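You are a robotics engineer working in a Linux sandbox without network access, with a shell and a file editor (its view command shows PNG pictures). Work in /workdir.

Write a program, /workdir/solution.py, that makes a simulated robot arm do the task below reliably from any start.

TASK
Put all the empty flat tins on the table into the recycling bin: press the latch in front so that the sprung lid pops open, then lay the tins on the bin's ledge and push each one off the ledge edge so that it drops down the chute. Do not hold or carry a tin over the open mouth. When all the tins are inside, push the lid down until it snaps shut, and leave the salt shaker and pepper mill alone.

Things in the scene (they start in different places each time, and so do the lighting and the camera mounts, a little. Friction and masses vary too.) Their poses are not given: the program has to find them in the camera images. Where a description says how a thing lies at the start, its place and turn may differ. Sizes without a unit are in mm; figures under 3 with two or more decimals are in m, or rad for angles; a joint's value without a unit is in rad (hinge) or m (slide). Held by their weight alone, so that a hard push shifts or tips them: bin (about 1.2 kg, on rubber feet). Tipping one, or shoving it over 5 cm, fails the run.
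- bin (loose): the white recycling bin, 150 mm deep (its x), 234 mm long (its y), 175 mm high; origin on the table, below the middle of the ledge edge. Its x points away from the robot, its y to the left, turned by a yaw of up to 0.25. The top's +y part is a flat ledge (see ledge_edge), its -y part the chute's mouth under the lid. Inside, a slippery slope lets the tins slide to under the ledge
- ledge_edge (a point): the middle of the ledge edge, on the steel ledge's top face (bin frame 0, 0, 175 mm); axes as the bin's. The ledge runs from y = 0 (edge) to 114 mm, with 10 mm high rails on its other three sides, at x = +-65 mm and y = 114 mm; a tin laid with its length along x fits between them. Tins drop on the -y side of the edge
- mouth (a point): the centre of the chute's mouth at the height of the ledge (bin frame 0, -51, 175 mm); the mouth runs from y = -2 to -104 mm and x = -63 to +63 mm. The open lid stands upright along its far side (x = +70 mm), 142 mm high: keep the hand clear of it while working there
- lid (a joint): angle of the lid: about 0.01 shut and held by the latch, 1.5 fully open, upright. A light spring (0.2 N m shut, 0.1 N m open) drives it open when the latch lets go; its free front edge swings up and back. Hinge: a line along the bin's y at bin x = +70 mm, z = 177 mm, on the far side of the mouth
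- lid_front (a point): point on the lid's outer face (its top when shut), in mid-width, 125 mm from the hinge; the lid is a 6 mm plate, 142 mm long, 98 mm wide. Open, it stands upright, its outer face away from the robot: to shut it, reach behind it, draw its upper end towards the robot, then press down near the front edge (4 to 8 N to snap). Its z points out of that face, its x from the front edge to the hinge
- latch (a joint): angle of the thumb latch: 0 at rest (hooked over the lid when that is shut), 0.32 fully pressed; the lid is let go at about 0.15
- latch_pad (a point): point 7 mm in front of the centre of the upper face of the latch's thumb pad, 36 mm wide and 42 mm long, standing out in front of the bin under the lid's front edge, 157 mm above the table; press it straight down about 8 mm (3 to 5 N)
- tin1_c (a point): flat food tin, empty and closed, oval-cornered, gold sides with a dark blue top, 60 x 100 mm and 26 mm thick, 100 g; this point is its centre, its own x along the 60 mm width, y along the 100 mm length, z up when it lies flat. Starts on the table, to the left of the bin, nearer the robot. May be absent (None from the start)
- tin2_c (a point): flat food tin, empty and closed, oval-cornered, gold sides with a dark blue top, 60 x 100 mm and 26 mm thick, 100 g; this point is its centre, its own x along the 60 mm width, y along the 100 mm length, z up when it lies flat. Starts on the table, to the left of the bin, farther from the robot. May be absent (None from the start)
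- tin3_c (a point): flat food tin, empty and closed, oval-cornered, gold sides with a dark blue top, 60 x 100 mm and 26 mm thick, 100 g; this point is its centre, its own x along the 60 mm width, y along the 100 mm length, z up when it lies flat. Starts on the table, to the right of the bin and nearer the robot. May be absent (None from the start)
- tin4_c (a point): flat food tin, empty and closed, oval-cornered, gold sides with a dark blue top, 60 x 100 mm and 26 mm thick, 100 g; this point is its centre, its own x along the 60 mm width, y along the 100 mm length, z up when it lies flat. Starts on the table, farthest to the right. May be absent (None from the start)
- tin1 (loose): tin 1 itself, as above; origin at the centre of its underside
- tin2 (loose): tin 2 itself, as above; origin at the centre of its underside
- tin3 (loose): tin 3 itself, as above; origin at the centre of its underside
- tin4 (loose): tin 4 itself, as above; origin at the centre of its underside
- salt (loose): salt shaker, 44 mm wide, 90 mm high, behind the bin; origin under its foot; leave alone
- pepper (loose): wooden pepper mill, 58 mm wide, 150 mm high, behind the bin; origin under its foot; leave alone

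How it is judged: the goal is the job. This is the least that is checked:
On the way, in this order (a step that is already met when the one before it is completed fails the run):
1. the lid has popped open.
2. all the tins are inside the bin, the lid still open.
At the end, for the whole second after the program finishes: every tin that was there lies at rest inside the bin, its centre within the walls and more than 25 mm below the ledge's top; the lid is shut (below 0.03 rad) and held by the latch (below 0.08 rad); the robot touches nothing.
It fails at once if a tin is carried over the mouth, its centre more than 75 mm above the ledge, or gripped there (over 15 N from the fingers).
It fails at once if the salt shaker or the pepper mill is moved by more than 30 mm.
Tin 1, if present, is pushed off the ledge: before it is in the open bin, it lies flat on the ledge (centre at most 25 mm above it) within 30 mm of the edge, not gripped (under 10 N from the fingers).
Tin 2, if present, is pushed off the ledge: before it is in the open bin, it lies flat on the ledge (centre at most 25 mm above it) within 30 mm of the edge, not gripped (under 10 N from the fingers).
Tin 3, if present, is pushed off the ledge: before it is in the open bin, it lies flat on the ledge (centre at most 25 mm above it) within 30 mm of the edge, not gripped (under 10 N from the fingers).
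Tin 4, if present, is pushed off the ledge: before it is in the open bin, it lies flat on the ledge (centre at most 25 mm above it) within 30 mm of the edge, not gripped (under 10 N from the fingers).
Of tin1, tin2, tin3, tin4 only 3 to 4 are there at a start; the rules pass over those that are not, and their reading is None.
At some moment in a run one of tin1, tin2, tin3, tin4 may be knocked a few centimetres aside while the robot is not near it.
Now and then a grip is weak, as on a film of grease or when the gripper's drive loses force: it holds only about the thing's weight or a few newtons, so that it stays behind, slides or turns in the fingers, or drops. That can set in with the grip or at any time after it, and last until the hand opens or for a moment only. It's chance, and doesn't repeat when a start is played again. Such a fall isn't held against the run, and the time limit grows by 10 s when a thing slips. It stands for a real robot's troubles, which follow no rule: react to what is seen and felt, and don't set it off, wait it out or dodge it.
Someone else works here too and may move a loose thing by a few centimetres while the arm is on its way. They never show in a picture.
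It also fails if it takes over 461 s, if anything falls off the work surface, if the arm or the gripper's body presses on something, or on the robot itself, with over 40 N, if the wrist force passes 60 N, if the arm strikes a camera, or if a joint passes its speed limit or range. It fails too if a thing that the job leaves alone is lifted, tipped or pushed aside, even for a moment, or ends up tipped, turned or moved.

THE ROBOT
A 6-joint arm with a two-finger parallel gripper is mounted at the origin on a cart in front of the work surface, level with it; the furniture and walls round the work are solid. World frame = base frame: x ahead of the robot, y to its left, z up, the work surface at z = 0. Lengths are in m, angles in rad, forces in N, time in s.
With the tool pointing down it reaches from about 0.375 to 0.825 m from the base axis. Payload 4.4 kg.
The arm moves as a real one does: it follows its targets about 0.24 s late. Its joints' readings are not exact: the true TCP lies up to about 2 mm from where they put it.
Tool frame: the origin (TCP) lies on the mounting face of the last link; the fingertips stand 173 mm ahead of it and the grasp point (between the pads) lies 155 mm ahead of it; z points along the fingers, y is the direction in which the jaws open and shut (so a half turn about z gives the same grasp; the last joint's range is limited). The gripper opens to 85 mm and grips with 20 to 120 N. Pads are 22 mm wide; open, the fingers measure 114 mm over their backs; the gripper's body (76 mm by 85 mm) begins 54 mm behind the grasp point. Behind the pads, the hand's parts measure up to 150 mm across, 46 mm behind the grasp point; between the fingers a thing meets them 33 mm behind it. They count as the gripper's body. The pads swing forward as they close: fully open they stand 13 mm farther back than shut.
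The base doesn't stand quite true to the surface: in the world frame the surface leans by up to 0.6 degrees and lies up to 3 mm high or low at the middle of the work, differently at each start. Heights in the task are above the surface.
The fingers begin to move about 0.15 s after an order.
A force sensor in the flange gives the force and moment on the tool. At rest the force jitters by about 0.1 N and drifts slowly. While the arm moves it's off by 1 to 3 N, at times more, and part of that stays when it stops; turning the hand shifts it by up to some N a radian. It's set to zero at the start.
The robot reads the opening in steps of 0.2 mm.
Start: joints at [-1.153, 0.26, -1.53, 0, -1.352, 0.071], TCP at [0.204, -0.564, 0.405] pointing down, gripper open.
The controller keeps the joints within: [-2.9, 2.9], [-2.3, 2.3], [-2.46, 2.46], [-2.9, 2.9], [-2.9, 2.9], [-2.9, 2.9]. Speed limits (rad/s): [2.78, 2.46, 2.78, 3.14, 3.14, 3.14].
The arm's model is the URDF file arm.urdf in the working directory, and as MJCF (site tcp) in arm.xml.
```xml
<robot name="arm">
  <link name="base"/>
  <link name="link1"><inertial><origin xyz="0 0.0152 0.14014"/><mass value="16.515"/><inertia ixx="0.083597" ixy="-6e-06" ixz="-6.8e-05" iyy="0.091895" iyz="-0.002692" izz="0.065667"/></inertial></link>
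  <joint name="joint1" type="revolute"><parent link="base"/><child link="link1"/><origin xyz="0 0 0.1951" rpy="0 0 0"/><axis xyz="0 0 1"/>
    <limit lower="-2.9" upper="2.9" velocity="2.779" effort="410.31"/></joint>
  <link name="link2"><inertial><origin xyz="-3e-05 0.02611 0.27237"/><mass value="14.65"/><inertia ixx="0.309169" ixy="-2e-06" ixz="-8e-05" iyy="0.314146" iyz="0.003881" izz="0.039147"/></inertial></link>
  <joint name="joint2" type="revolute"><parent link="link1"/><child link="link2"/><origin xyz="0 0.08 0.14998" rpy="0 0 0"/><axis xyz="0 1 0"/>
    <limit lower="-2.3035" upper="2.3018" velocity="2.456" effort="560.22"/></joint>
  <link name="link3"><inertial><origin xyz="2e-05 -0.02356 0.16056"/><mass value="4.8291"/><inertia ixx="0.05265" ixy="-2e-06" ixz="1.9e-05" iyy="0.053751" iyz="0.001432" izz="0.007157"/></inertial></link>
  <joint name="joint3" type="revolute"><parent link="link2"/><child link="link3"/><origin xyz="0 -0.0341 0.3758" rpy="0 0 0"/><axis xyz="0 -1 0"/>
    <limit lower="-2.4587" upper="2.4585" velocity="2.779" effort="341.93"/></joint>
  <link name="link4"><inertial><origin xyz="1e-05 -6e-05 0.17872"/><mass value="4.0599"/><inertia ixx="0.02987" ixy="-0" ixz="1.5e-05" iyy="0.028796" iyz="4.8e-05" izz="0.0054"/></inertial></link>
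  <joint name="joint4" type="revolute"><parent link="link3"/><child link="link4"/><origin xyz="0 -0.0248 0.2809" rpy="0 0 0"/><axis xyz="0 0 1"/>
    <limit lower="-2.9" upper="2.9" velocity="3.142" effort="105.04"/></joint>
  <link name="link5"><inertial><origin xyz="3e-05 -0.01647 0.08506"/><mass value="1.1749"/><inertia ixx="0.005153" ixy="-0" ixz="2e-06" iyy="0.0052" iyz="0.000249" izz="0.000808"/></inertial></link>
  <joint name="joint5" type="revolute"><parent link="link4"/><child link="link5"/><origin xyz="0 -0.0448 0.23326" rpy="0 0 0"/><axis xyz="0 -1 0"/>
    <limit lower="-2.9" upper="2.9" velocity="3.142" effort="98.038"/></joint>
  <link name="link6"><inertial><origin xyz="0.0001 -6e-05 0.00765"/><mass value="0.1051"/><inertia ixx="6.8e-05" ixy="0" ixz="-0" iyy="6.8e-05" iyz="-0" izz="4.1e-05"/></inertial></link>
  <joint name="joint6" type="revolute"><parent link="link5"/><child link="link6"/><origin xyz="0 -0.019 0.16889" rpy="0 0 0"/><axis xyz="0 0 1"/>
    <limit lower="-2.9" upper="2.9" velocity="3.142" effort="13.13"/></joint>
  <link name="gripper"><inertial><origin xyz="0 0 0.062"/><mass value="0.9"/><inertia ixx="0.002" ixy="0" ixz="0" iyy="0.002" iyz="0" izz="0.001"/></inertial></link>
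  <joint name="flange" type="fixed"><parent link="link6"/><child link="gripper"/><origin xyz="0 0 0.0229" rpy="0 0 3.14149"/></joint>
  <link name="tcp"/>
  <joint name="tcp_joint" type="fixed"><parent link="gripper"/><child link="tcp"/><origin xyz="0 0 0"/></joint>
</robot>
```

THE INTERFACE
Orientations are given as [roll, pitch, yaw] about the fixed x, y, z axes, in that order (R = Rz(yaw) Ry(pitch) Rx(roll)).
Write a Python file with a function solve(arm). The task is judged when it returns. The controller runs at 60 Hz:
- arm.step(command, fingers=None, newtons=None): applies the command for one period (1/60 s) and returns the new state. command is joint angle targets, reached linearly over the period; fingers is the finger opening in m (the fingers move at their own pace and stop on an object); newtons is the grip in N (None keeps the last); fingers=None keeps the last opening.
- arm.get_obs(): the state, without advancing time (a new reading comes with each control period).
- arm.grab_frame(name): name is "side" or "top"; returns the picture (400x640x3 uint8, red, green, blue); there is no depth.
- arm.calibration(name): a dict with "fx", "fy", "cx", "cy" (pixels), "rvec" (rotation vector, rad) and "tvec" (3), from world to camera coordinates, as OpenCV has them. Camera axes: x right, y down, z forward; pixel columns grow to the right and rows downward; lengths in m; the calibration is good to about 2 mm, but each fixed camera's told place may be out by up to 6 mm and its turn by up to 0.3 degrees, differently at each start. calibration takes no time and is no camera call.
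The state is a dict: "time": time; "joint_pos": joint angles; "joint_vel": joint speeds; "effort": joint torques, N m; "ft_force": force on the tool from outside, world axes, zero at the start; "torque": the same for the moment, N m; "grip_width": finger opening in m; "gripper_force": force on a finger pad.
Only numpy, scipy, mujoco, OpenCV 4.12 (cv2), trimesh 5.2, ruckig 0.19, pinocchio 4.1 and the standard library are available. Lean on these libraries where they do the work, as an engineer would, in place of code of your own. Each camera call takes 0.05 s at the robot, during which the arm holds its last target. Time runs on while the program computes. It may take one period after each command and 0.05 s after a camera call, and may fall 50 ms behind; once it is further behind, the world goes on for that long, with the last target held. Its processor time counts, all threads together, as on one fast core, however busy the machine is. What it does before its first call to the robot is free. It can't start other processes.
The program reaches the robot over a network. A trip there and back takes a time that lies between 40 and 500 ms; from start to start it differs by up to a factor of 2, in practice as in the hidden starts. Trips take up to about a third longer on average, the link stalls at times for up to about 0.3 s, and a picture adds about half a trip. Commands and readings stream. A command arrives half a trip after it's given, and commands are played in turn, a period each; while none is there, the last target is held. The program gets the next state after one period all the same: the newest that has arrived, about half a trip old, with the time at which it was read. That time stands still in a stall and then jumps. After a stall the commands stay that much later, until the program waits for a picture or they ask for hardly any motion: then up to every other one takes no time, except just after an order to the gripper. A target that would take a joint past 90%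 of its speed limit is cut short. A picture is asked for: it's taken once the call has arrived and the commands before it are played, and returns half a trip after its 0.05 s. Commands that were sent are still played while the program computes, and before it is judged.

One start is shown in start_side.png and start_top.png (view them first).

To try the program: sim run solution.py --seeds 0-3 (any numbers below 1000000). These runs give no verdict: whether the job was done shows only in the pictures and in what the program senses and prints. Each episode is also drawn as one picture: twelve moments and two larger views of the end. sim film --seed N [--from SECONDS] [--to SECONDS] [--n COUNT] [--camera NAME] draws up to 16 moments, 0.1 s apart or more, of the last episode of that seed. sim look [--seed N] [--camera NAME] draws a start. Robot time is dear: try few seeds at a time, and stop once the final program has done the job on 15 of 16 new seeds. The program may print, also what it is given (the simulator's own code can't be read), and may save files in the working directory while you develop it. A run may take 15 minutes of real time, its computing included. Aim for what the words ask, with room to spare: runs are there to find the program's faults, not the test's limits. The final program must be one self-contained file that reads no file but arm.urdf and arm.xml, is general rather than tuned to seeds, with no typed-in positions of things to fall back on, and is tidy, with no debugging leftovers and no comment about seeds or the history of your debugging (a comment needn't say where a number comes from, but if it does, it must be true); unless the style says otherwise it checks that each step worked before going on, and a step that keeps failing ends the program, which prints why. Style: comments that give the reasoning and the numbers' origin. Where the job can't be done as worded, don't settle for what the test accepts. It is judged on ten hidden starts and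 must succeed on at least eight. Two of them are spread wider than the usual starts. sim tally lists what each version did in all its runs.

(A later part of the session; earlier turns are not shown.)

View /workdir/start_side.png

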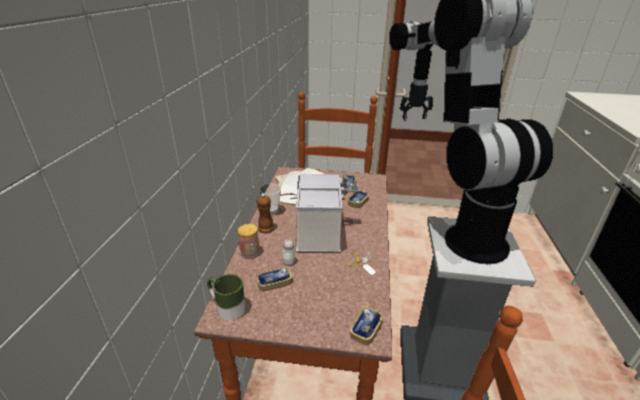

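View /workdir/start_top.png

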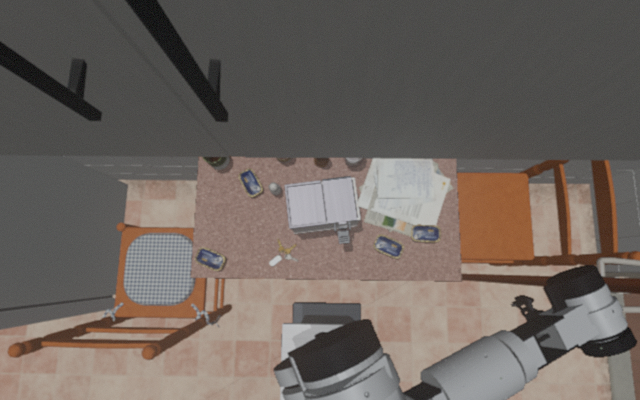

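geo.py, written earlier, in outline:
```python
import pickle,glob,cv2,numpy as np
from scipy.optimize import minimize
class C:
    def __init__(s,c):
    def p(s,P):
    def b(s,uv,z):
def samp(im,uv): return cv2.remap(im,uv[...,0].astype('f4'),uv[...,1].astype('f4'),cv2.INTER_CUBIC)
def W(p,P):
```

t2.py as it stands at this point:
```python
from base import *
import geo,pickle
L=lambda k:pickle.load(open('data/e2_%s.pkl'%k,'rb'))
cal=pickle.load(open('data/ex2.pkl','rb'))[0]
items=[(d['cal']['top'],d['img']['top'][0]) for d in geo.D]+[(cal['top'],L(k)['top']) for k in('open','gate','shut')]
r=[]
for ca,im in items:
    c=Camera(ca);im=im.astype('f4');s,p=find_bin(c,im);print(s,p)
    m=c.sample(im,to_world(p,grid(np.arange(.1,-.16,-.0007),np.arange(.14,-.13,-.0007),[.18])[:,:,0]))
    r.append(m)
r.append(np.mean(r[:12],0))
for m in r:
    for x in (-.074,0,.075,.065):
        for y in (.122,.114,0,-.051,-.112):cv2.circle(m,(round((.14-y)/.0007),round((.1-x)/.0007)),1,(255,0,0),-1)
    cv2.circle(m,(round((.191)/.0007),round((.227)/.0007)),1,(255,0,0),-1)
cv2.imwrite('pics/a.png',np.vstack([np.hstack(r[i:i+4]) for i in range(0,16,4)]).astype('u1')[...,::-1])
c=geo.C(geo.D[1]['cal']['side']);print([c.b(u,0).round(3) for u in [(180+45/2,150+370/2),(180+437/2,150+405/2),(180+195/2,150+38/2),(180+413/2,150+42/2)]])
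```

```bash
cd /workdir; cat > solution.py <<'E'
"""Put the flat tins into the recycling bin.

The hand first shows itself to the cameras, to take out their mounting error. It then presses the
latch and works in rounds: look at the table, carry one tin to the ledge, push it down the chute.
Every round starts from new pictures, so a tin that was knocked, missed or dropped is simply found
again. When none is left the lid is drawn down and snapped shut.

Units are m, rad, N and s. A "pose" is (x, y, yaw) on the table. The hand's position is that of
its fingertips when shut. Sizes come from the task's text unless marked "measured", which means
read from camera pictures or force readings in trials.
"""
from dataclasses import dataclass
from itertools import product

import cv2
import mujoco
import numpy as np
import ruckig
from scipy.optimize import least_squares
from scipy.spatial import cKDTree
from scipy.spatial.transform import Rotation

DT = 1 / 60
UP = np.array([0.0, 0.0, 1.0])

# The hand.
TIP = 0.173           # flange to shut fingertips
OPEN = 0.085
PAD = 0.011           # half a pad's width
FINGER = 0.0145       # a finger's thickness: (114 - 85) / 2 mm
GRIP = 30             # ample for a tin of 1 N, and gentle on an empty one

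# A tin's (length, width, height) as it rests: flat, on its long side, on its end.
FLAT, ON_SIDE, ON_END = (0.100, 0.060, 0.026), (0.100, 0.026, 0.060), (0.060, 0.026, 0.100)

# The bin, in its own frame.
LEDGE = 0.175
MOUTH_HALF = 0.063
LID_Y = -0.051        # middle of mouth, lid and latch
HINGE_X, HINGE_Z = 0.070, 0.177
LATCH_X = -0.129      # measured: the pad runs from x = -101 to -143 mm
LATCH_STOP = 0.147    # measured: fingertip height with the latch fully pressed
LID_STOP = 0.182      # measured: fingertip height with the lid fully pressed
BIN_BOXES = [         # solid parts as (low corner, high corner); outer sizes measured
    ((-0.076, -0.114, 0.0), (0.076, 0.123, LEDGE)),        # body
    ((-0.076, 0.0, LEDGE), (-0.065, 0.123, 0.185)),        # rails
    ((0.065, 0.0, LEDGE), (0.076, 0.123, 0.185)),
    ((-0.076, 0.114, LEDGE), (0.076, 0.123, 0.185)),
    ((-0.145, -0.082, 0.135), (-0.070, -0.020, 0.205)),    # latch
    ((0.052, -0.102, LEDGE), (0.078, 0.0, 0.330))]         # open lid

# How the work is done.
HIGH = 0.350          # the empty hand travels above the open lid
CARRY = 0.232         # a held tin clears the latch, its centre still under 75 mm above the ledge
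GRASP = 0.004         # on a 60 mm tin the pads then end about 9 mm above the table
LAY_Y = 0.042         # the laid tin is 12 mm inside the edge, with room for the fingers behind it
NEAR_X = 0.36         # tins are kept 60 mm inside the table's front edge (measured: x = 0.30)
PARK = np.array([0.19, -0.45, HIGH])   # the arm hides no part of the table from here
TRIES = 4             # for the latch and for the lid
SPARE_ROUNDS = 8      # rounds that may pass without a tin going in


class Failure(Exception):
    """The job cannot go on."""


class Setback(Exception):
    """This attempt did not work; look again and retry."""


# ---------------------------------------------------------------------------------- geometry

def rot_z(angle):
    c, s = np.cos(angle), np.sin(angle)
    return np.array([[c, -s, 0], [s, c, 0], [0, 0, 1]])


def down(yaw):
    """Hand pointing down, the jaws closing across the direction yaw."""
    return rot_z(yaw) @ np.diag([1.0, -1.0, -1.0])


def lean(heading, angle):
    """Turn that swings downward fingers by angle towards the direction heading."""
    return Rotation.from_rotvec(angle * np.array([np.sin(heading), -np.cos(heading), 0])).as_matrix()


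def half_turn(angle, near=0.0):
    """Tins and hand are the same after half a turn: the equivalent angle closest to near."""
    return near + (angle - near + np.pi / 2) % np.pi - np.pi / 2


def to_world(pose, points):
    return np.asarray(points) @ rot_z(pose[2]).T + [pose[0], pose[1], 0]


def to_local(pose, points):
    return (np.asarray(points) - [pose[0], pose[1], 0]) @ rot_z(pose[2])


def grid(xs, ys, zs):
    return np.stack(np.meshgrid(xs, ys, zs, indexing="ij"), -1)


def outline(half_x, half_y, z):
    """Points round a rectangle with oval corners."""
    angles = np.linspace(0, 2 * np.pi, 48, endpoint=False)
    rays = np.c_[np.cos(angles), np.sin(angles)]
    unit = rays / (rays ** 4).sum(1, keepdims=True) ** 0.25
    return np.c_[unit * [half_x, half_y], np.full(len(angles), z)]


@dataclass(eq=False)
class Tin:
    pose: np.ndarray      # its x runs along the tin's length
    size: tuple = FLAT
    base: float = 0.0     # height of what it rests on

    @property
    def centre(self):
        return np.r_[self.pose[:2], self.base]

    def box(self):
        length, width, height = self.size
        return self.pose, (-length / 2, -width / 2, self.base), (length / 2, width / 2, self.base + height)

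    def rim(self, margin=0.0):
        length, width, height = self.size
        return to_world(self.pose, outline(length / 2 + margin, width / 2 + margin, self.base + height))


# ------------------------------------------------------------------------------------ motion

def timed(start, goal, speed, acceleration):
    """A straight, jerk-limited move, one sample per control period."""
    n = len(start)
    job, path = ruckig.InputParameter(n), ruckig.Trajectory(n)
    job.current_position, job.target_position = list(start), list(goal)
    job.max_velocity, job.max_acceleration = [speed] * n, [acceleration] * n
    job.max_jerk = [6 * acceleration] * n
    job.synchronization = ruckig.Synchronization.Phase
    ruckig.Ruckig(n).calculate(job, path)
    times = np.minimum(np.arange(DT, path.duration + 2 * DT, DT), path.duration)
    return [np.array(path.at_time(t)[0]) for t in times]


class Robot:
    def __init__(self, arm):
        self.model = mujoco.MjModel.from_xml_path("arm.xml")
        self.data = mujoco.MjData(self.model)
        self.arm = arm
        self.obs = arm.get_obs()
        self.q = np.array(self.obs["joint_pos"])    # the last target sent

    def fk(self, q):
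        self.data.qpos[:] = q
        mujoco.mj_kinematics(self.model, self.data)
        rot = self.data.site_xmat[0].reshape(3, 3).copy()
        return self.data.site_xpos[0] + TIP * rot[:, 2], rot

    def ik(self, pos, rot, seed=None):
        """Joint angles by Newton's method, or None if out of reach. The default seed is elbow up."""
        if seed is None:
            bearing = np.arctan2(pos[1], pos[0])
            twist = (bearing - np.arctan2(rot[1, 0], rot[0, 0]) + np.pi) % (2 * np.pi) - np.pi
            seed = [bearing, 0.2, -1.7, 0, -1.3, twist]
        q = np.array(seed)
        for _ in range(40):
            p, r = self.fk(q)
            error = np.r_[pos - p, Rotation.from_matrix(rot @ r.T).as_rotvec()]
            if np.abs(error).max() < 1e-6:
                return q if np.all(np.abs(q) < self.model.jnt_range[:, 1] - 0.03) else None
            axes = self.data.xaxis
            change = np.linalg.solve(np.vstack([np.cross(axes, p - self.data.xanchor).T, axes.T]), error)
            q += change / max(1, np.abs(change).max() / 0.3)
        return None

    def spheres(self, q):
        """Centres and radii of spheres that cover the arm from elbow to gripper (radii measured)."""
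        self.fk(q)
        joints = np.vstack([self.data.xanchor[2:], self.data.site_xpos[0] + 0.1 * self.data.xaxis[5]])
        at = np.linspace(0, 4, 33)
        centres = np.column_stack([np.interp(at, range(5), column) for column in joints.T])
        return centres, np.interp(at, range(5), [0.12, 0.08, 0.085, 0.045, 0.045])

    def target(self):
        return self.fk(self.q)

    def measured(self):
        return self.fk(self.obs["joint_pos"])

    def send(self, q, fingers=None):
        if q is None:
            raise Failure("a move leads out of the arm's reach")
        self.q = q
        self.obs = self.arm.step(q, fingers=fingers, newtons=None if fingers is None else GRIP)

    def settle(self):
        """Wait until the readings, which come late, show the arm at its target."""
        for _ in range(round(2.5 / DT)):
            self.send(self.q)
            if np.abs(self.obs["joint_pos"] - self.q).max() < 1e-3:
                return

    def order_fingers(self, opening):
        self.send(self.q, fingers=opening)

    def await_fingers(self, opening):
        """Wait until the fingers reach the opening or stand still on something; return their gap."""
        history = []
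        for _ in range(round(3 / DT)):
            self.send(self.q)
            now, gap = self.obs["time"], self.obs["grip_width"]
            history.append((now, gap))
            recent = [g for t, g in history if t > now - 0.25]
            blocked = self.obs["gripper_force"] > 1 and len(recent) > 8 and np.ptp(recent) < 5e-4
            if abs(gap - opening) < 0.0015 or (blocked and gap > opening):
                break
        return self.obs["grip_width"]

    def swing(self, pos, rot):
        """Move in joint space, at under half the joints' speed limits."""
        goal = self.ik(pos, rot)
        if goal is None:
            raise Failure(f"{np.round(pos, 3)} is out of the arm's reach")
        for q in timed(self.q, goal, 1.2, 2.5):
            self.send(q)

    def follow(self, path, length, speed):
        """Move along path(u) -> (position, rotation), u from 0 to 1."""
        length = max(length, 1e-6)
        for (done,) in timed([0], [length], speed, 0.7):
            self.send(self.ik(*path(done / length), self.q))

    def line(self, pos, rot=None, speed=0.3):
        p0, r0 = self.target()
        turn = Rotation.from_matrix((r0 if rot is None else rot) @ r0.T).as_rotvec()
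        self.follow(lambda u: (p0 + u * (pos - p0), Rotation.from_rotvec(u * turn).as_matrix() @ r0),
                    max(np.linalg.norm(pos - p0), 0.25 * np.linalg.norm(turn)), speed)

    def rise(self, z):
        pos = self.target()[0]
        if pos[2] < z - 1e-4:
            self.line(np.r_[pos[:2], z])

    def travel(self, pos, rot):
        """Up, across above everything, and down to pos."""
        self.rise(HIGH)
        self.swing(np.r_[pos[:2], HIGH], rot)
        self.line(pos)

    def creep(self, goal, speed, limit, recoil=0.008, fingers=None):
        """Move slowly towards goal; if a force above limit resists, back off and return the place.

        Rigid contact builds 12 N/mm at the ledge and up to 50 N/mm nearer the base, and about
        0.7 s passes from contact to reaction (both measured), so speeds are a few mm/s wherever
        such contact can occur. fingers is an opening to order at the moment of contact.
        """
        self.settle()
        readings = []
        for _ in range(10):     # the sensor's offset changes with every move, so take it anew
            self.send(self.q)
            readings.append(self.obs["ft_force"])
        offset = np.mean(readings, 0)
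        start, rot = self.target()
        length = np.linalg.norm(goal - start)
        way = (goal - start) / length
        done, stale, overtime = 0.0, 0, 0.0
        while overtime < 1.5:
            if stale < 3:       # never advance blind while the link stalls
                done = min(length, done + speed * DT)
            before = self.obs["time"]
            self.send(self.ik(start + done * way, rot, self.q))
            stale = stale + 1 if self.obs["time"] == before else 0
            here = self.measured()[0]
            if (offset - self.obs["ft_force"]) @ way > limit:
                for along in np.linspace(done, (here - start) @ way - recoil, 8)[1:]:
                    self.send(self.ik(start + along * way, rot, self.q), fingers)
                    fingers = None
                return here
            if done == length:
                overtime += DT
                if (goal - here) @ way < 0.001:
                    break
        return None


# ------------------------------------------------------------------------------------ vision

class Camera:
    def __init__(self, calibration):
        self.focal = np.array([calibration["fx"], calibration["fy"]])
        self.centre = np.array([calibration["cx"], calibration["cy"]])
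        self.rot = Rotation.from_rotvec(np.ravel(calibration["rvec"])).as_matrix()
        self.pos = -self.rot.T @ np.ravel(calibration["tvec"])

    def project(self, points):
        p = (points - self.pos) @ self.rot.T
        return p[..., :2] / p[..., 2:] * self.focal + self.centre

    def on_plane(self, pixel, z):
        ray = np.r_[(pixel - self.centre) / self.focal, 1] @ self.rot
        return self.pos + ray * (z - self.pos[2]) / ray[2]

    def sample(self, image, points):
        """The image's values at a 2-D array of world points."""
        return cv2.remap(image, self.project(points).astype("f4"), None, cv2.INTER_LINEAR)

    def correct(self, points, pixels):
        """Shift and turn the camera so that the points fall on the pixels."""
        pos, rot = self.pos, self.rot

        def misfit(x):
            # x counts spreads of about half the stated bounds (6 mm, 0.3 degrees), and is itself
            # penalised; a sighting is taken to be good to 0.4 pixels.
            self.pos = pos + 0.0035 * x[:3]
            self.rot = Rotation.from_rotvec(0.003 * x[3:]).as_matrix() @ rot
            return np.r_[(self.project(points) - pixels).ravel() / 0.4, x]

        misfit(least_squares(misfit, np.zeros(6), loss="soft_l1", f_scale=2).x)


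def blueness(image):
    """High on a tin's top, low on its rim. Divided by brightness, so that shadows matter little."""
    return (image[..., 2] - (image[..., 0] + image[..., 1]) / 2) / (image.sum(-1) + 30)


def goldness(image):
    """High on a tin's sides and underside, about zero on the reddish table and on the bin."""
    red, green, blue = image.transpose(2, 0, 1)
    return (green - blue - np.abs(red - green) / 2) / (image.sum(-1) + 30)


def blobs(mask, min_area):
    _, _, stats, centres = cv2.connectedComponentsWithStats(mask.astype("u1"))
    return centres[1:][stats[1:, cv2.CC_STAT_AREA] >= min_area]


def disc(diameter):
    return cv2.getStructuringElement(cv2.MORPH_ELLIPSE, (diameter, diameter))


def find_fingers(camera, image, pos, rot):
    """A point on the shut fingers and the pixel where it is seen, or None.

    From the side they are a bright bar, 15 by 37.5 mm, set in black (measured). Only pixels
    inside the hand's outline are compared, so the background does not matter.
    """
    res, reach = 0.0005, 40     # search 20 mm each way
    face = PAD * np.sign((camera.pos - pos) @ rot[:, 0])
    across, along = np.arange(-40, 41), np.arange(-104, -9)
    y, z = np.meshgrid(np.abs(across) * res, along * res, indexing="ij")
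    bar = cv2.GaussianBlur(((y < 0.0075) & (z > -0.0375)).astype("f4"), (0, 0), 0.002 / res)
    inside = ((y < 0.0115) | (z < -0.040)).astype("f4")
    ys, zs = (np.arange(i[0] - reach, i[-1] + reach + 1) * res for i in (across, along))
    view = camera.sample(image[..., 2].copy(), pos + grid([face], ys, zs)[0] @ rot.T)
    score = np.nan_to_num(cv2.matchTemplate(view, bar, cv2.TM_CCOEFF_NORMED, mask=inside))
    if score.max() < 0.82:      # measured: over 0.9 when right, under 0.76 when wrong
        return None
    shift = (np.array(np.unravel_index(score.argmax(), score.shape)) - reach) * res
    root = pos + rot @ [face, 0, -0.0375]
    return root, camera.project(root + rot[:, 1:] @ shift)


def find_bin(camera, image):
    """The bin's pose: where the outlines of its top and of the latch pad lie best on colour edges."""
    lines = [  # (x0, y0, x1, y1), measured in pictures rectified to the height of the rails
        (-0.073, -0.112, -0.073, 0.122), (0.073, -0.112, 0.073, 0.122),
        (-0.073, 0.122, 0.073, 0.122), (-0.073, -0.112, 0.073, -0.112),
        (-0.143, -0.069, -0.103, -0.069), (-0.143, -0.033, -0.103, -0.033),
        (-0.143, -0.069, -0.143, -0.033)]

    def search(centre, reach, yaws, res):
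        low, high = np.round(np.array([(-0.146, -0.116), (0.078, 0.126)]) / res).astype(int)
        stencil = np.zeros((2, *(high - low)), "f4")
        for line in lines:
            i0, j0, i1, j1 = np.round(np.array(line) / res).astype(int) - np.tile(low, 2)
            stencil[int(j0 == j1), i0:i1 + 1, j0:j1 + 1] = 1
        n, gap = np.round(np.array(reach) / res).astype(int), round(0.003 / res)
        plane = grid(*(np.arange(a, b) * res for a, b in zip(low - n, high + n)), [0.18])[:, :, 0]
        found = []
        for yaw in yaws:
            view = camera.sample(image, to_world((*centre, yaw), plane))
            score = 0
            for axis in (0, 1):     # the root keeps one strong edge from outvoting a whole outline
                edge = np.abs(np.roll(view, gap, axis) - np.roll(view, -gap, axis)) @ np.ones(3, "f4")
                score = score + cv2.matchTemplate(np.sqrt(edge), stencil[axis], cv2.TM_CCORR)
            shift = (np.unravel_index(score.argmax(), score.shape) - n) * res
            found.append((score.max() / stencil.sum(), *to_world((*centre, yaw), [*shift, 0])[:2], yaw))
        return np.array(max(found))

    # First everywhere that the arm can reach, then finely round the best place.
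    rough = search((0.6, 0), (0.225, 0.4), np.arange(-0.48, 0.49, 0.04), 0.003)
    fine = search(rough[1:3], (0.006, 0.006), rough[3] + np.arange(-0.04, 0.041, 0.008), 0.001)
    if fine[0] < 7:             # measured: 8.8 to 11.4 on the bin
        raise Failure("the bin is not to be seen")
    return fine[1:]


def bin_shift(camera, before, after, pose):
    """How many pixels the bin's left wall, which the hand leaves in view, moved between pictures."""
    def edges(image):
        log = np.log(image + 10)
        slope = np.abs(cv2.Sobel(log, -1, 1, 0)) + np.abs(cv2.Sobel(log, -1, 0, 1))
        return np.minimum(slope.mean(-1), 1)    # capped, or hard shadows would lead the match

    wall = [(-0.073, 0.12, 0.005), (0.073, 0.12, 0.005), (0.073, 0.12, 0.18), (-0.073, 0.12, 0.18)]
    corners = np.round(camera.project(to_world(pose, wall))).astype(np.int32)
    mask = cv2.polylines(np.zeros(before.shape[:2], "u1"), [corners], True, 1, 7)
    x, y, w, h = cv2.boundingRect(mask)
    reach = 25                  # pixels, about 75 mm
    score = cv2.matchTemplate(edges(after)[y - reach:y + h + reach, x - reach:x + w + reach],
                              edges(before)[y:y + h, x:x + w], cv2.TM_CCOEFF_NORMED,
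                              mask=mask[y:y + h, x:x + w].astype("f4"))
    return np.linalg.norm(np.array(np.unravel_index(np.nan_to_num(score).argmax(), score.shape)) - reach)


def fit_outline(camera, feature, centre, inner, outer):
    """The pose near centre at which feature drops most from inner to outer, and the drops there."""
    both = np.r_[inner, outer]
    pose = np.r_[centre[:2], 0]
    steps = np.arange(-5, 6)
    for size, turns in ((0.005, np.arange(0, np.pi, 0.1)), (0.001, steps * 0.02)):
        poses = pose + grid(steps * size, steps * size, turns).reshape(-1, 3)
        xy = (poses[:, :1] + 1j * poses[:, 1:2]) + np.exp(1j * poses[:, 2:]) * (both[:, 0] + 1j * both[:, 1])
        values = camera.sample(feature, np.stack(np.broadcast_arrays(xy.real, xy.imag, both[:, 2]), -1))
        drops = values[:, :len(inner)] - values[:, len(inner):]
        best = drops.mean(1).argmax()
        pose = poses[best]
    return pose, drops[best]


def fit_blue_tin(camera, image, centre, base):
    """A tin lying top up near centre, or None. The blue ends about 5 mm inside the rim (measured)."""
    z = base + FLAT[2]
    pose, drops = fit_outline(camera, blueness(image), centre,
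                              outline(0.041, 0.020, z), outline(0.050, 0.029, z))
    # Measured on whole tins: mean over 0.15, lowest fifth over 0.10. Half of that allows for
    # a tin that the bin or its latch hides in part.
    return Tin(pose, FLAT, base) if drops.mean() > 0.08 and np.percentile(drops, 35) > 0.05 else None


def fit_gold_tin(camera, image, centre, base):
    """A tin near centre that has fallen on its top, side or end, or None."""
    gold, fits = goldness(image), []
    for size in (FLAT, ON_SIDE, ON_END):
        x, y, z = size[0] / 2, size[1] / 2, base + size[2]
        here = camera.on_plane(camera.project(centre), z)
        pose, drops = fit_outline(camera, gold, here,
                                  outline(x - 0.004, y - 0.004, z), outline(x + 0.005, y + 0.005, z))
        fits.append((drops.mean(), Tin(pose, size, base)))
    contrast, tin = max(fits, key=lambda fit: fit[0])
    return tin if contrast > 0.045 else None


def find_tins(camera, image, first_image, bin_pose):
    """The tins on the table and on the ledge. Those seen down the chute are left out."""
    # All tins start top up. Gold therefore counts only where the picture has changed, which
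    # leaves out brass keys and the like; the opening removes the thin rims of upright tins.
    fallen = (goldness(image) > 0.06) & (np.abs(image - first_image).max(-1) > 12)
    fallen = cv2.morphologyEx(fallen.astype("u1"), cv2.MORPH_OPEN, disc(4))
    tins = []
    for fit, mask in ((fit_blue_tin, blueness(image) > 0.06), (fit_gold_tin, fallen)):
        for pixel in blobs(mask, 40):       # a tin's top covers over 400 pixels
            x, y, _ = to_local(bin_pose, camera.on_plane(pixel, LEDGE + FLAT[2]))
            on_bin = abs(x) < 0.073 and -0.112 < y < 0.122
            base = LEDGE if on_bin else 0.0
            centre = camera.on_plane(pixel, base + FLAT[2])
            in_reach = centre[0] > 0.25 and np.hypot(*centre[:2]) < 0.83
            known = any(np.linalg.norm(centre[:2] - tin.pose[:2]) < 0.045 for tin in tins)
            if in_reach and not known and not (on_bin and y < 0):
                tin = fit(camera, image, centre, base)
                if tin:
                    tins.append(tin)
    return tins


def find_clutter(cameras, images, bin_pose, tins):
    """Where things stand beside and behind the bin: (x, y) points 5 mm apart.

    A place above the table is empty if either camera sees bare table through it. What neither
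    camera shows to be empty counts as taken.
    """
    cells = grid(np.arange(bin_pose[0] - 0.04, 0.85, 0.005), np.arange(-0.6, 0.6, 0.005), [0.0])[:, :, 0]
    strip = grid(np.arange(NEAR_X, bin_pose[0], 0.01), np.arange(-0.3, 0.3, 0.01), [0.0])[:, :, 0]
    bin_corners = to_world(bin_pose, grid([-0.076, 0.076], [-0.114, 0.123], [0, 0.185]).reshape(-1, 3))

    def shape(camera, points):
        hull = cv2.convexHull(np.round(camera.project(points)).astype(np.int32))
        return cv2.fillConvexPoly(np.zeros(images["top"].shape[:2], "u1"), hull, 1) > 0

    blocked = {}
    for name, camera in cameras.items():
        smooth = cv2.GaussianBlur(images[name], (0, 0), 0.8)
        hue = smooth / (smooth.sum(-1, keepdims=True) + 1)
        other = np.linalg.norm(hue - np.median(camera.sample(hue, strip), (0, 1)), axis=-1) > 0.04
        if name == "top":
            # Bright patches wider than the 58 mm pepper mill or a mug are papers lying flat.
            bright = smooth.sum(-1) > np.median(camera.sample(smooth, strip).sum(-1))
            paper = cv2.morphologyEx((other & bright & ~shape(camera, bin_corners)).astype("u1"),
                                     cv2.MORPH_OPEN, disc(29))
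            other &= cv2.dilate(paper, disc(15)) == 0
            for tin in tins:
                other &= ~shape(camera, tin.rim(0.008))
        blocked[name] = other.astype("f4")
    taken = np.zeros(cells.shape[:2], bool)
    for z in (0.04, 0.06, 0.08):    # between the tins' tops and the salt shaker's
        layer = np.all([cameras[name].sample(blocked[name], cells + z * UP) > 0.5 for name in cameras], 0)
        taken |= cv2.morphologyEx(layer.astype("u1"), cv2.MORPH_OPEN, disc(4)) > 0
    x, y, _ = to_local(bin_pose, cells).transpose(2, 0, 1)
    return cells[taken & ((np.abs(x) > 0.095) | (np.abs(y - 0.005) > 0.14))][:, :2]   # not the bin itself


# ---------------------------------------------------------------------------------- planning

def pad_setback(opening):
    """How far the fingertips stand behind their shut position: 13 mm when open, along an arc."""
    return 0.013 * (opening / OPEN) ** 2.7


def hand_points(opening):
    """Points on the hand's surface, in its own frame (the linkage's outline is measured)."""
    half, back = opening / 2, pad_setback(opening)
    fingers = grid([-PAD, 0, PAD], [half, half + FINGER], -back - np.linspace(0, 0.037, 4)).reshape(-1, 3)
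    links = np.linspace((0.015, half + 0.032, -0.039 - back), (0.015, 0.064 + half / 6, -0.085 - 2 * back), 6)
    palm = grid([0.02], [0, 0.02], [-0.052]).reshape(-1, 3)
    parts = np.concatenate([np.r_[fingers, links, palm] * [sx, sy, 1] for sx in (-1, 1) for sy in (-1, 1)])
    angles = np.linspace(0, 2 * np.pi, 12, endpoint=False)
    body = [(0.043 * np.cos(a), 0.043 * np.sin(a), -z) for a in angles for z in np.arange(0.072, 0.34, 0.04)]
    return np.unique(np.r_[parts, body], axis=0)


def box_distance(points, pose, low, high):
    local = to_local(pose, points)
    outside = np.maximum(low - local, local - high)
    return np.min(np.linalg.norm(np.maximum(outside, 0), axis=-1) + np.minimum(outside.max(-1), 0))


class Obstacles:
    """Everything but the tin that is being worked on."""
    MARGIN = 0.005      # about twice the position error left after calibration

    def __init__(self, bin_pose, tins, clutter):
        self.boxes = [(bin_pose, *box) for box in BIN_BOXES] + [tin.box() for tin in tins]
        self.clutter = cKDTree(clutter)

    def clearance(self, points):
        points = points.reshape(-1, 3)
        room = min(box_distance(points, *box) for box in self.boxes)
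        low = points[points[:, 2] < 0.17]   # the pepper mill, 150 mm, is the tallest thing there
        if len(low):                        # seen less exactly, and not to be touched: 5 mm extra
            room = min(room, self.clutter.query(low[:, :2], distance_upper_bound=0.05)[0].min() - 0.005)
        return room

    def sweep(self, opening, rot, start, end, samples=8):
        """Clearance of the hand along a straight move."""
        return self.clearance(np.linspace(start, end, samples)[:, None] + hand_points(opening) @ rot.T)


@dataclass
class Grasp:
    shift: float        # along the tin, from its centre
    opening: float
    height: float       # of the hand above what the tin rests on
    room: float = 0.0

    def place(self, tin):
        return to_world(tin.pose, [self.shift, 0, tin.base + self.height])


def plan_grasp(tin, obstacles):
    """The best grasp from above across the tin's width; its room says whether it will do."""
    height = GRASP + (0.006 if tin.base else 0)     # on the ledge the pads must pass over the rails
    rot, options = down(tin.pose[2]), []
    for shift, opening in product((0, -0.012, 0.012, -0.024, 0.024), (OPEN, 0.076)):
        grasp = Grasp(shift, opening, height)
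        pos = grasp.place(tin)
        grasp.room = obstacles.sweep(opening, rot, pos, pos + 0.2 * UP, 5)
        if grasp.room > 3 * Obstacles.MARGIN:
            return grasp
        options.append(grasp)
    return max(options, key=lambda g: (g.room > Obstacles.MARGIN, g.room - 0.1 * abs(g.shift) + 0.2 * g.opening))


def plan_nudge(robot, tin, obstacles):
    """A push with shut fingers that frees a hemmed-in tin, or topples one that stands.

    Returns (start, end, rotation of the hand) or None.
    """
    flat = tin.size == FLAT
    z = tin.base + (0.012 if flat else tin.size[2] - 0.015)
    pushes = []
    for side in range(4) if flat else (1, 3):
        heading = tin.pose[2] + side * np.pi / 2
        way = rot_z(heading)[:, 0]
        for distance in (0.03, 0.05, 0.08, 0.11, 0.14) if flat else (0.045,):
            travel = distance if flat else distance + tin.size[2] / 2
            moved = Tin(tin.pose + travel * way, FLAT, tin.base)
            swept = np.linspace(0.01 * way, travel * way, 6)[:, None] + tin.rim()
            # It must not end nearer the table's front edge or ends (measured: |y| over 0.45).
            on_table = (moved.pose[0] >= min(NEAR_X, tin.pose[0])
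                        and abs(moved.pose[1]) <= max(0.38, abs(tin.pose[1])))
            if on_table and obstacles.clearance(swept) > -0.003:
                room = min(plan_grasp(moved, obstacles).room, 3 * Obstacles.MARGIN)
                if room > Obstacles.MARGIN or not flat:
                    pushes.append((0.1 * distance - room, heading, distance, tin.size[side % 2] / 2))
    leans = [np.eye(3)] + [lean(tin.pose[2] + k * np.pi / 4, a) for a in (0.3, 0.55) for k in range(8)]
    bearing = np.arctan2(tin.pose[1], tin.pose[0])
    for _, heading, distance, half in sorted(pushes):
        for tilt, turn, aside in product(leans, (np.pi / 2, 0), (0, -0.016, 0.016)):
            rot = tilt @ down(half_turn(heading + turn, bearing))
            frame = (*tin.pose[:2], heading)
            height = z + 0.008 * np.hypot(*rot[:2, 2])      # a leaning fingertip dips at one edge
            start = to_world(frame, [-half - FINGER - 0.010, aside, height])
            end = to_world(frame, [-half - PAD + distance, aside, height])
            above = start - 0.2 * rot[:, 2]
            if (box_distance(start + hand_points(0) @ rot.T, *tin.box()) > Obstacles.MARGIN
                    and all(obstacles.sweep(0, rot, a, b) > Obstacles.MARGIN for a, b in
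                            ((start, end), (start, above), (end, end - 0.2 * rot[:, 2]),
                             (above, np.r_[above[:2], HIGH])))
                    and all(robot.ik(p, rot) is not None for p in (start, end, above, np.r_[above[:2], HIGH]))):
                return start, end, rot
    return None


def plan_lookout(robot, camera, tin, obstacles, opening, hover, rot):
    """The place closest to hover from which the arm leaves the tin in the camera's view, or None."""
    rays = tin.rim(0.005)[::4] - camera.pos
    rays /= np.linalg.norm(rays, axis=1, keepdims=True)
    hand = hand_points(opening) @ rot.T
    for distance, lift, k in product((0.06, 0.09, 0.12, 0.16), (0.01, 0.08, 0.17), range(12)):
        pos = hover + distance * rot_z(k * np.pi / 6)[:, 0] + lift * UP
        q = robot.ik(pos, rot)
        if q is None or not 0.3 < pos[0] < 0.7:     # over the table, well short of the wall
            continue
        centres, radii = robot.spheres(q)
        centres, radii = np.r_[centres, pos + hand], np.r_[radii, np.full(len(hand), 0.006)]
        in_view = np.all(np.linalg.norm(np.cross((centres - camera.pos)[:, None], rays), axis=-1).T > radii)
        if (in_view and obstacles.sweep(opening, rot, pos, hover) > Obstacles.MARGIN
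                and obstacles.sweep(opening, rot, pos, np.r_[pos[:2], HIGH]) > 3 * Obstacles.MARGIN):
            return pos
    return None


# ----------------------------------------------------------------------------------- the job

class Job:
    def __init__(self, arm):
        self.robot = Robot(arm)
        self.cameras = {name: Camera(arm.calibration(name)) for name in ("top", "side")}
        self.level = 0.0        # the table's height at the bin, known once the latch has been felt
        self.first = None       # pictures of the scene as it started
        self.images = None      # pictures in which the bin was last located
        self.bin = None
        self.tins, self.clutter = [], None
        self.shut_lid = None    # what lid_colours() gives for the shut lid

    def say(self, text):
        print(f"{self.robot.obs['time']:6.1f} s  {text}")

    def at_bin(self, x, y, z):
        return to_world(self.bin, [x, y, z + self.level])

    # Looking

    def picture(self, name):
        self.robot.settle()
        return self.robot.arm.grab_frame(name).astype("f4")

    def pictures(self):
        return {name: self.picture(name) for name in self.cameras}

    def park(self):
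        self.robot.travel(PARK, down(np.arctan2(PARK[1], PARK[0])))

    def calibrate(self):
        """Correct the cameras by the fingers. As told they can be 13 mm out at the table, and the
        open jaws have only 12 mm to spare on each side of a tin."""
        self.robot.order_fingers(0)
        sightings = {name: [] for name in self.cameras}
        # Three places along the table, the fingers' bright side turned up to light and cameras.
        for y, tilt, names in ((-0.22, 0.96, ("top", "side")), (0.03, 0.96, ("top", "side")),
                               (0.26, 1.45, ("top",))):
            self.robot.swing(np.array([0.43, y, 0.30]), lean(np.pi / 2, tilt) @ down(np.pi / 2))
            for name in names:
                image = self.picture(name)
                seen = find_fingers(self.cameras[name], image, *self.robot.measured())
                if seen:
                    sightings[name].append(seen)
        for name, seen in sightings.items():
            if seen:
                self.cameras[name].correct(*map(np.array, zip(*seen)))
            self.say(f"{name} camera: fingers seen {len(seen)} times")
        self.robot.swing(np.array([0.43, 0.03, HIGH]), down(0))

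    def locate_bin(self, images):
        self.images = images
        self.bin = find_bin(self.cameras["top"], images["top"])

    def interpret(self, images):
        self.locate_bin(images)
        self.tins = find_tins(self.cameras["top"], images["top"], self.first["top"], self.bin)
        self.clutter = find_clutter(self.cameras, images, self.bin, self.tins)

    def survey(self):
        self.park()
        self.interpret(self.pictures())

    def bin_moved(self, side_image=None):
        """Whether the bin has left the place where it was located; two pixels are about 6 mm."""
        image = self.picture("side") if side_image is None else side_image
        return bin_shift(self.cameras["side"], self.images["side"], image, self.bin) >= 2

    def lid_colours(self):
        lid = to_world(self.bin, grid(np.linspace(-0.05, 0.05, 12), np.linspace(-0.088, -0.016, 10), [0.181]))
        return np.array([camera.sample(self.images[name], lid[:, :, 0]) for name, camera in self.cameras.items()])

    def lid_is_open(self):
        """Compared with the start, does either camera see something else where the lid was?"""
        change = np.abs(self.lid_colours() / self.shut_lid - 1).max(-1).mean((1, 2))
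        return change.max() > 0.06

    # The lid

    def press_latch(self):
        robot = self.robot
        robot.order_fingers(0)
        robot.travel(self.at_bin(LATCH_X, LID_Y, 0.22), down(self.bin[2]))
        if self.bin_moved():
            raise Setback("the bin was moved")
        robot.line(self.at_bin(LATCH_X, LID_Y, 0.166), speed=0.1)
        # The latch takes up to 5 N, so 7.5 N means its end stop. That also tells the table's height.
        stop = robot.creep(self.at_bin(LATCH_X, LID_Y, LATCH_STOP - 0.009), 0.0025, 7.5)
        if stop is None or abs(stop[2] - LATCH_STOP) > 0.009:
            raise Setback("the latch was not felt where it should be")
        self.level = stop[2] - LATCH_STOP

    def shut_the_lid(self):
        robot, yaw = self.robot, self.bin[2]

        def on_lid(angle):
            # The fingertips' near edge rides on the outer face, 112 mm from the hinge. The hand
            # leans outward while the lid is up, to keep the wrist from the wall and within reach.
            x = HINGE_X - 0.112 * np.cos(angle) + 0.004 * np.sin(angle) + PAD
            z = HINGE_Z + 0.112 * np.sin(angle) + 0.004 * np.cos(angle)
            return self.at_bin(x, LID_Y, z), lean(yaw, 0.09 * angle ** 2) @ down(yaw)

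        behind, nearly_shut = 1.62, 0.14    # lid angles; the first is 14 mm behind the open lid
        start, rot = on_lid(behind)
        robot.order_fingers(0)
        robot.travel(np.r_[start[:2], HIGH], rot)
        if self.bin_moved():
            raise Setback("the bin was moved")
        robot.line(start, speed=0.1)
        robot.follow(lambda u: on_lid(behind + u * (nearly_shut - behind)), 0.112 * (behind - nearly_shut), 0.05)
        # Snapping takes up to 9 N at this lever, so 12 N means that the lid lies on the rim.
        goal = np.r_[robot.target()[0][:2], LID_STOP + self.level - 0.007]
        stop = robot.creep(goal, 0.002, 12)
        if stop is None:
            raise Setback("the lid was not felt")

    def set_lid(self, action, want_open):
        word = "open" if want_open else "shut"
        for _ in range(TRIES):
            try:
                action()
            except Setback as why:
                self.say(why)
            self.survey()
            if self.lid_is_open() == want_open:
                self.say(f"the lid is {word}")
                return
        raise Failure(f"the lid is not {word} after {TRIES} tries")

    # The tins

    def obstacles(self, tin):
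        return Obstacles(self.bin, [other for other in self.tins if other is not tin], self.clutter)

    def on_ledge(self, tin):
        """A tin's x, y and yaw in the bin's frame."""
        return *to_local(self.bin, tin.centre)[:2], half_turn(tin.pose[2] - self.bin[2])

    def ready_to_push(self, tin):
        """Flat on the ledge, and so placed that it will pass through the mouth."""
        reach = np.abs(to_local(self.bin, tin.rim())[:, 0]).max()
        return tin.base > 0 and tin.size == FLAT and reach < MOUTH_HALF - 0.002 and abs(self.on_ledge(tin)[2]) < 0.4

    def pick(self, tin, grasp):
        """Grip the tin and lift it; return the hand's orientation for laying it on the ledge."""
        robot, top = self.robot, self.cameras["top"]
        # Of the two equal grasps take the one that keeps the last joint away from its limits.
        near = (np.arctan2(tin.pose[1], tin.pose[0]) + self.bin[2]) / 2
        tin.pose[2] = yaw = tin.pose[2] + 0.0
        flipped = abs(half_turn(yaw, near) - yaw) % (2 * np.pi) > 1 and np.cos(half_turn(yaw, near) - yaw) < 0
        tin.pose[2] = half_turn(yaw, near)
        grasp.shift *= -1 if flipped else 1
        rot = down(tin.pose[2])
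        robot.order_fingers(grasp.opening)
        hover = grasp.place(tin) + (0.04 + self.level) * UP
        lookout = None if tin.base else plan_lookout(robot, top, tin, self.obstacles(tin), grasp.opening, hover, rot)
        if lookout is None:
            robot.travel(hover, rot)
        else:                   # a last look from close by, since things get moved meanwhile
            robot.travel(lookout, rot)
            image = self.picture("top")
            now = find_tins(top, image, self.first["top"], self.bin)
            if not any(np.linalg.norm(t.centre - tin.centre) < 0.006
                       and abs(half_turn(t.pose[2] - tin.pose[2])) < 0.12 for t in now):
                raise Setback("the tin was moved")
            robot.line(hover)
        # Creep from 7 mm above where a fingertip could land on the tin: the table may lean that much.
        goal = grasp.place(tin) + self.level * UP
        robot.line(np.r_[goal[:2], tin.base + self.level + FLAT[2] - pad_setback(grasp.opening) + 0.007], speed=0.1)
        if robot.creep(goal, 0.002, 4) is not None:
            raise Setback("a finger met something on the way down")
        robot.order_fingers(0)
        gap = robot.await_fingers(0)
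        if abs(gap - FLAT[1]) > 0.005:
            self.let_go(grasp.opening)
            raise Setback(f"the jaws stopped at {gap * 1000:.0f} mm, not on the tin's width")
        robot.rise(CARRY + self.level)

    def let_go(self, opening=OPEN):
        self.robot.order_fingers(opening)
        self.robot.await_fingers(opening)

    def check_held(self):
        if self.robot.obs["grip_width"] < FLAT[1] - 0.01:
            raise Setback("the tin slipped from the fingers")

    def carry(self, shift):
        """Bring the held tin over the ledge from the front, so that it never passes over the mouth."""
        robot = self.robot
        for _ in range(TRIES):
            rot = down(self.bin[2])
            front = max(-0.18, NEAR_X - self.bin[0])     # a tin that falls here misses the latch
            x, y, _ = to_local(self.bin, robot.target()[0])
            if y < 0 and x > front:
                robot.line(self.at_bin(front, max(y, -0.22), CARRY))
            self.check_held()
            robot.line(self.at_bin(front, 0.06, CARRY), rot)
            moved = self.bin_moved()
            self.check_held()
            if moved:
                self.say("the bin was moved")
                self.locate_bin(self.pictures())    # from here the top camera sees all of it
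                continue
            robot.line(self.at_bin(shift, 0.06, CARRY))
            if not self.bin_moved():
                self.check_held()
                return
        raise Failure("the bin will not stay in one place")

    def lay(self, shift):
        """Lower the tin until it is felt to touch, and let go."""
        robot = self.robot
        robot.line(self.at_bin(shift, LAY_Y, CARRY - 0.008), speed=0.1)
        # A tin that has turned in the fingers touches early but gives way. One that has slid down
        # hangs up to 17 mm lower and does not give, so the last stretch is slow.
        for z, speed in ((LEDGE + GRASP + 0.020, 0.015), (LEDGE + GRASP - 0.008, 0.003)):
            if robot.creep(self.at_bin(shift, LAY_Y, z), speed, 4, recoil=0.001, fingers=OPEN) is not None:
                break
            self.check_held()
        self.let_go()

    def confirm_laid(self):
        """With the hand raised and shut, check from the side that the tin lies ready; return it."""
        self.robot.line(self.at_bin(0, LAY_Y, CARRY))
        self.robot.order_fingers(0)
        self.robot.line(self.at_bin(0, LAY_Y, 0.27))
        image = self.picture("side")
        expected = self.at_bin(0, LAY_Y, LEDGE)
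        tin = fit_blue_tin(self.cameras["side"], image, expected, expected[2])
        if (tin is None or not self.ready_to_push(tin) or abs(self.on_ledge(tin)[1] - LAY_Y) > 0.008
                or self.bin_moved(image)):
            raise Setback("the tin is not seen lying square on the ledge")
        # The jaws fixed its y better than this camera can tell it.
        return Tin(np.r_[self.at_bin(self.on_ledge(tin)[0], LAY_Y, 0)[:2], self.bin[2]], FLAT, LEDGE)

    def push(self, tin, just_seen):
        """Push the tin off the ledge's edge with the back of the shut fingers."""
        robot, rot = self.robot, down(self.bin[2])
        x = self.on_ledge(tin)[0]
        y = to_local(self.bin, tin.rim())[:, 1].max() + FINGER + 0.010
        z = LEDGE + 0.014       # above the 10 mm rails, below the tin's top
        robot.order_fingers(0)
        if just_seen:
            robot.line(self.at_bin(x, y, CARRY), rot)
            robot.await_fingers(0)
            robot.line(self.at_bin(x, y, z), speed=0.08)
        else:
            robot.travel(self.at_bin(x, y, CARRY), rot)
            if self.bin_moved():
                raise Setback("the bin was moved")
            robot.line(self.at_bin(x, y, LEDGE + FLAT[2] + 0.004), speed=0.08)
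            if robot.creep(self.at_bin(x, y, z), 0.003, 4) is not None:
                raise Setback("the fingers met something behind the tin")
        # Sliding takes under 1 N and tipping the bin about 7 N. The fingers' face ends at the edge.
        if robot.creep(self.at_bin(x, FINGER, z), 0.025, 5) is not None:
            raise Setback("the tin stuck on the ledge")

    def nudge(self, start, end, rot):
        robot = self.robot
        start, end = start + self.level * UP, end + self.level * UP
        robot.order_fingers(0)
        robot.travel(start - 0.2 * rot[:, 2], rot)
        robot.line(start - 0.025 * rot[:, 2], speed=0.2)
        if robot.creep(start, 0.0025, 4) is None:
            robot.creep(end, 0.03, 6)
        robot.line(robot.target()[0] - 0.2 * rot[:, 2], speed=0.2)

    def work_on_a_tin(self):
        """One round. The ledge is cleared first; otherwise the tin with most room goes first."""
        tins = [tin for tin in self.tins if tin.base] or self.tins
        if self.ready_to_push(tins[0]):
            self.push(tins[0], just_seen=False)
            return
        grasps = [(plan_grasp(tin, self.obstacles(tin)), tin) for tin in tins if tin.size == FLAT]
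        grasps = [(grasp, tin) for grasp, tin in grasps if grasp.room > Obstacles.MARGIN]
        if grasps:
            grasp, tin = max(grasps, key=lambda pair: pair[0].room)
            self.pick(tin, grasp)
            self.carry(grasp.shift)
            self.lay(grasp.shift)
            self.push(self.confirm_laid(), just_seen=True)
            return
        for tin in tins:
            plan = plan_nudge(self.robot, tin, self.obstacles(tin))
            if plan:
                self.say("no room to grip a tin as it lies: pushing it clear")
                self.nudge(*plan)
                return
        raise Failure("a tin lies where it can be neither gripped nor pushed clear")

    def run(self):
        self.park()
        self.first = self.pictures()
        self.calibrate()
        self.interpret(self.first)
        self.shut_lid = self.lid_colours()
        total = len(self.tins)
        self.say(f"bin at {np.round(self.bin, 3)}, {total} tins")
        self.set_lid(self.press_latch, want_open=True)
        for _ in range(total + SPARE_ROUNDS):
            if not self.tins:
                break
            try:
                self.work_on_a_tin()
            except Setback as why:
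                self.say(why)
            self.survey()
            self.say(f"{len(self.tins)} tins left")
        if self.tins:
            raise Failure(f"{len(self.tins)} tins are still outside after {SPARE_ROUNDS} extra rounds")
        self.set_lid(self.shut_the_lid, want_open=False)


def solve(arm):
    job = Job(arm)
    try:
        job.run()
        job.say("done")
    except Failure as why:
        job.say(f"giving up: {why}")
E
python - <<'E'
s=open('/workdir/solution.py').read()
old=s[s.index("        tin.pose[2] = yaw = tin.pose[2] + 0.0"):s.index("        rot = down(tin.pose[2])\n        robot.order")]
s=s.replace(old,"")
s=s.replace("""        # Of the two equal grasps take the one that keeps the last joint away from its limits.
        near = (np.arctan2(tin.pose[1], tin.pose[0]) + self.bin[2]) / 2
""","")
s=s.replace('"""Grip the tin and lift it; return the hand\'s orientation for laying it on the ledge."""','"""Grip the tin and lift it."""')
s=s.replace("""                if tin:
                    tins.append(tin)""","""                if tin:
                    # Of its two equal yaws take the one that asks least of the arm's last joint.
                    tin.pose[2] = half_turn(tin.pose[2], (np.arctan2(centre[1], centre[0]) + bin_pose[2]) / 2)
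                    tins.append(tin)""")
open('/workdir/solution.py','w').write(s)
E
cat > t3.py <<'E'
from solution import *
import geo,pickle,time
np.set_printoptions(precision=3,suppress=True)
class A:
    def __init__(s,d):s.d=d
    def get_obs(s):return s.d['obs']
    def calibration(s,n):return s.d['cal'][n]
r=[]
for d in geo.D:
    j=Job(A(d));j.first={n:d['img'][n][0].astype('f4') for n in d['img']};t=time.time()
    j.interpret({n:d['img'][n][1].astype('f4') for n in d['img']});print(j.bin,round(time.time()-t,2),bin_shift(j.cameras['side'],j.first['side'],j.images['side'],j.bin))
    c=j.cameras['top'];m=cv2.resize(j.images['top'][130:300,170:490],None,fx=2,fy=2,interpolation=2)
    def dots(P,col):
        for u in (c.project(P)-[170,130])*2+.5:cv2.circle(m,tuple(int(round(v)) for v in u),0,col)
    dots(np.c_[j.clutter,np.zeros(len(j.clutter))],(255,0,0))
    for tin in j.tins:
        t=time.time();o=j.obstacles(tin);g=plan_grasp(tin,o);dots(tin.rim(),(0,255,0));hv=g.place(tin)+.04*UP
        l=plan_lookout(j.robot,c,tin,o,g.opening,hv,down(tin.pose[2]));print('   ',tin.pose,g,None if l is None else l-hv,round(time.time()-t,2))
        if g.room<.005:print('      nudge',plan_nudge(j.robot,tin,o),round(time.time()-t,2))
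    r.append(m)
cv2.imwrite('pics/a.png',np.vstack([np.hstack(r[i:i+3]) for i in(0,3,6,9)]).clip(0,255).astype('u1')[...,::-1])
L=lambda k:pickle.load(open('data/e2_%s.pkl'%k,'rb'));F=lambda k:{n:L(k)[n].astype('f4') for n in('top','side')}
j=Job(A(geo.D[1]));j.first=F('0');j.interpret(j.first);j.shut_lid=j.lid_colours()
for k in('open','gate','hover','laid','pushed','in','behind','low','shut'):
    j.images=F(k);print(k,bin_shift(j.cameras['side'],j.first['side'],j.images['side'],j.bin),np.abs(j.lid_colours() / j.shut_lid - 1).max(-1).mean((1, 2)))
t=fit_blue_tin(j.cameras['side'],F('laid')['side'],j.at_bin(0,.04,.175),.175);print(t and j.on_ledge(t))
r=[]
for k in('gate','hover','behind','low'):
    m=L(k)['top'].copy();c=j.cameras['top']
    for p,ra in zip(*j.robot.spheres(L(k)['q'])):cv2.circle(m,tuple(c.project(p).astype(int)),int(ra*c.focal[0]/((p-c.pos)@c.rot[2])),(255,0,0))
    r.append(m)
cv2.imwrite('pics/b.png',np.vstack([np.hstack(r[:2]),np.hstack(r[2:])])[...,::-1])
E
python t3.py
```

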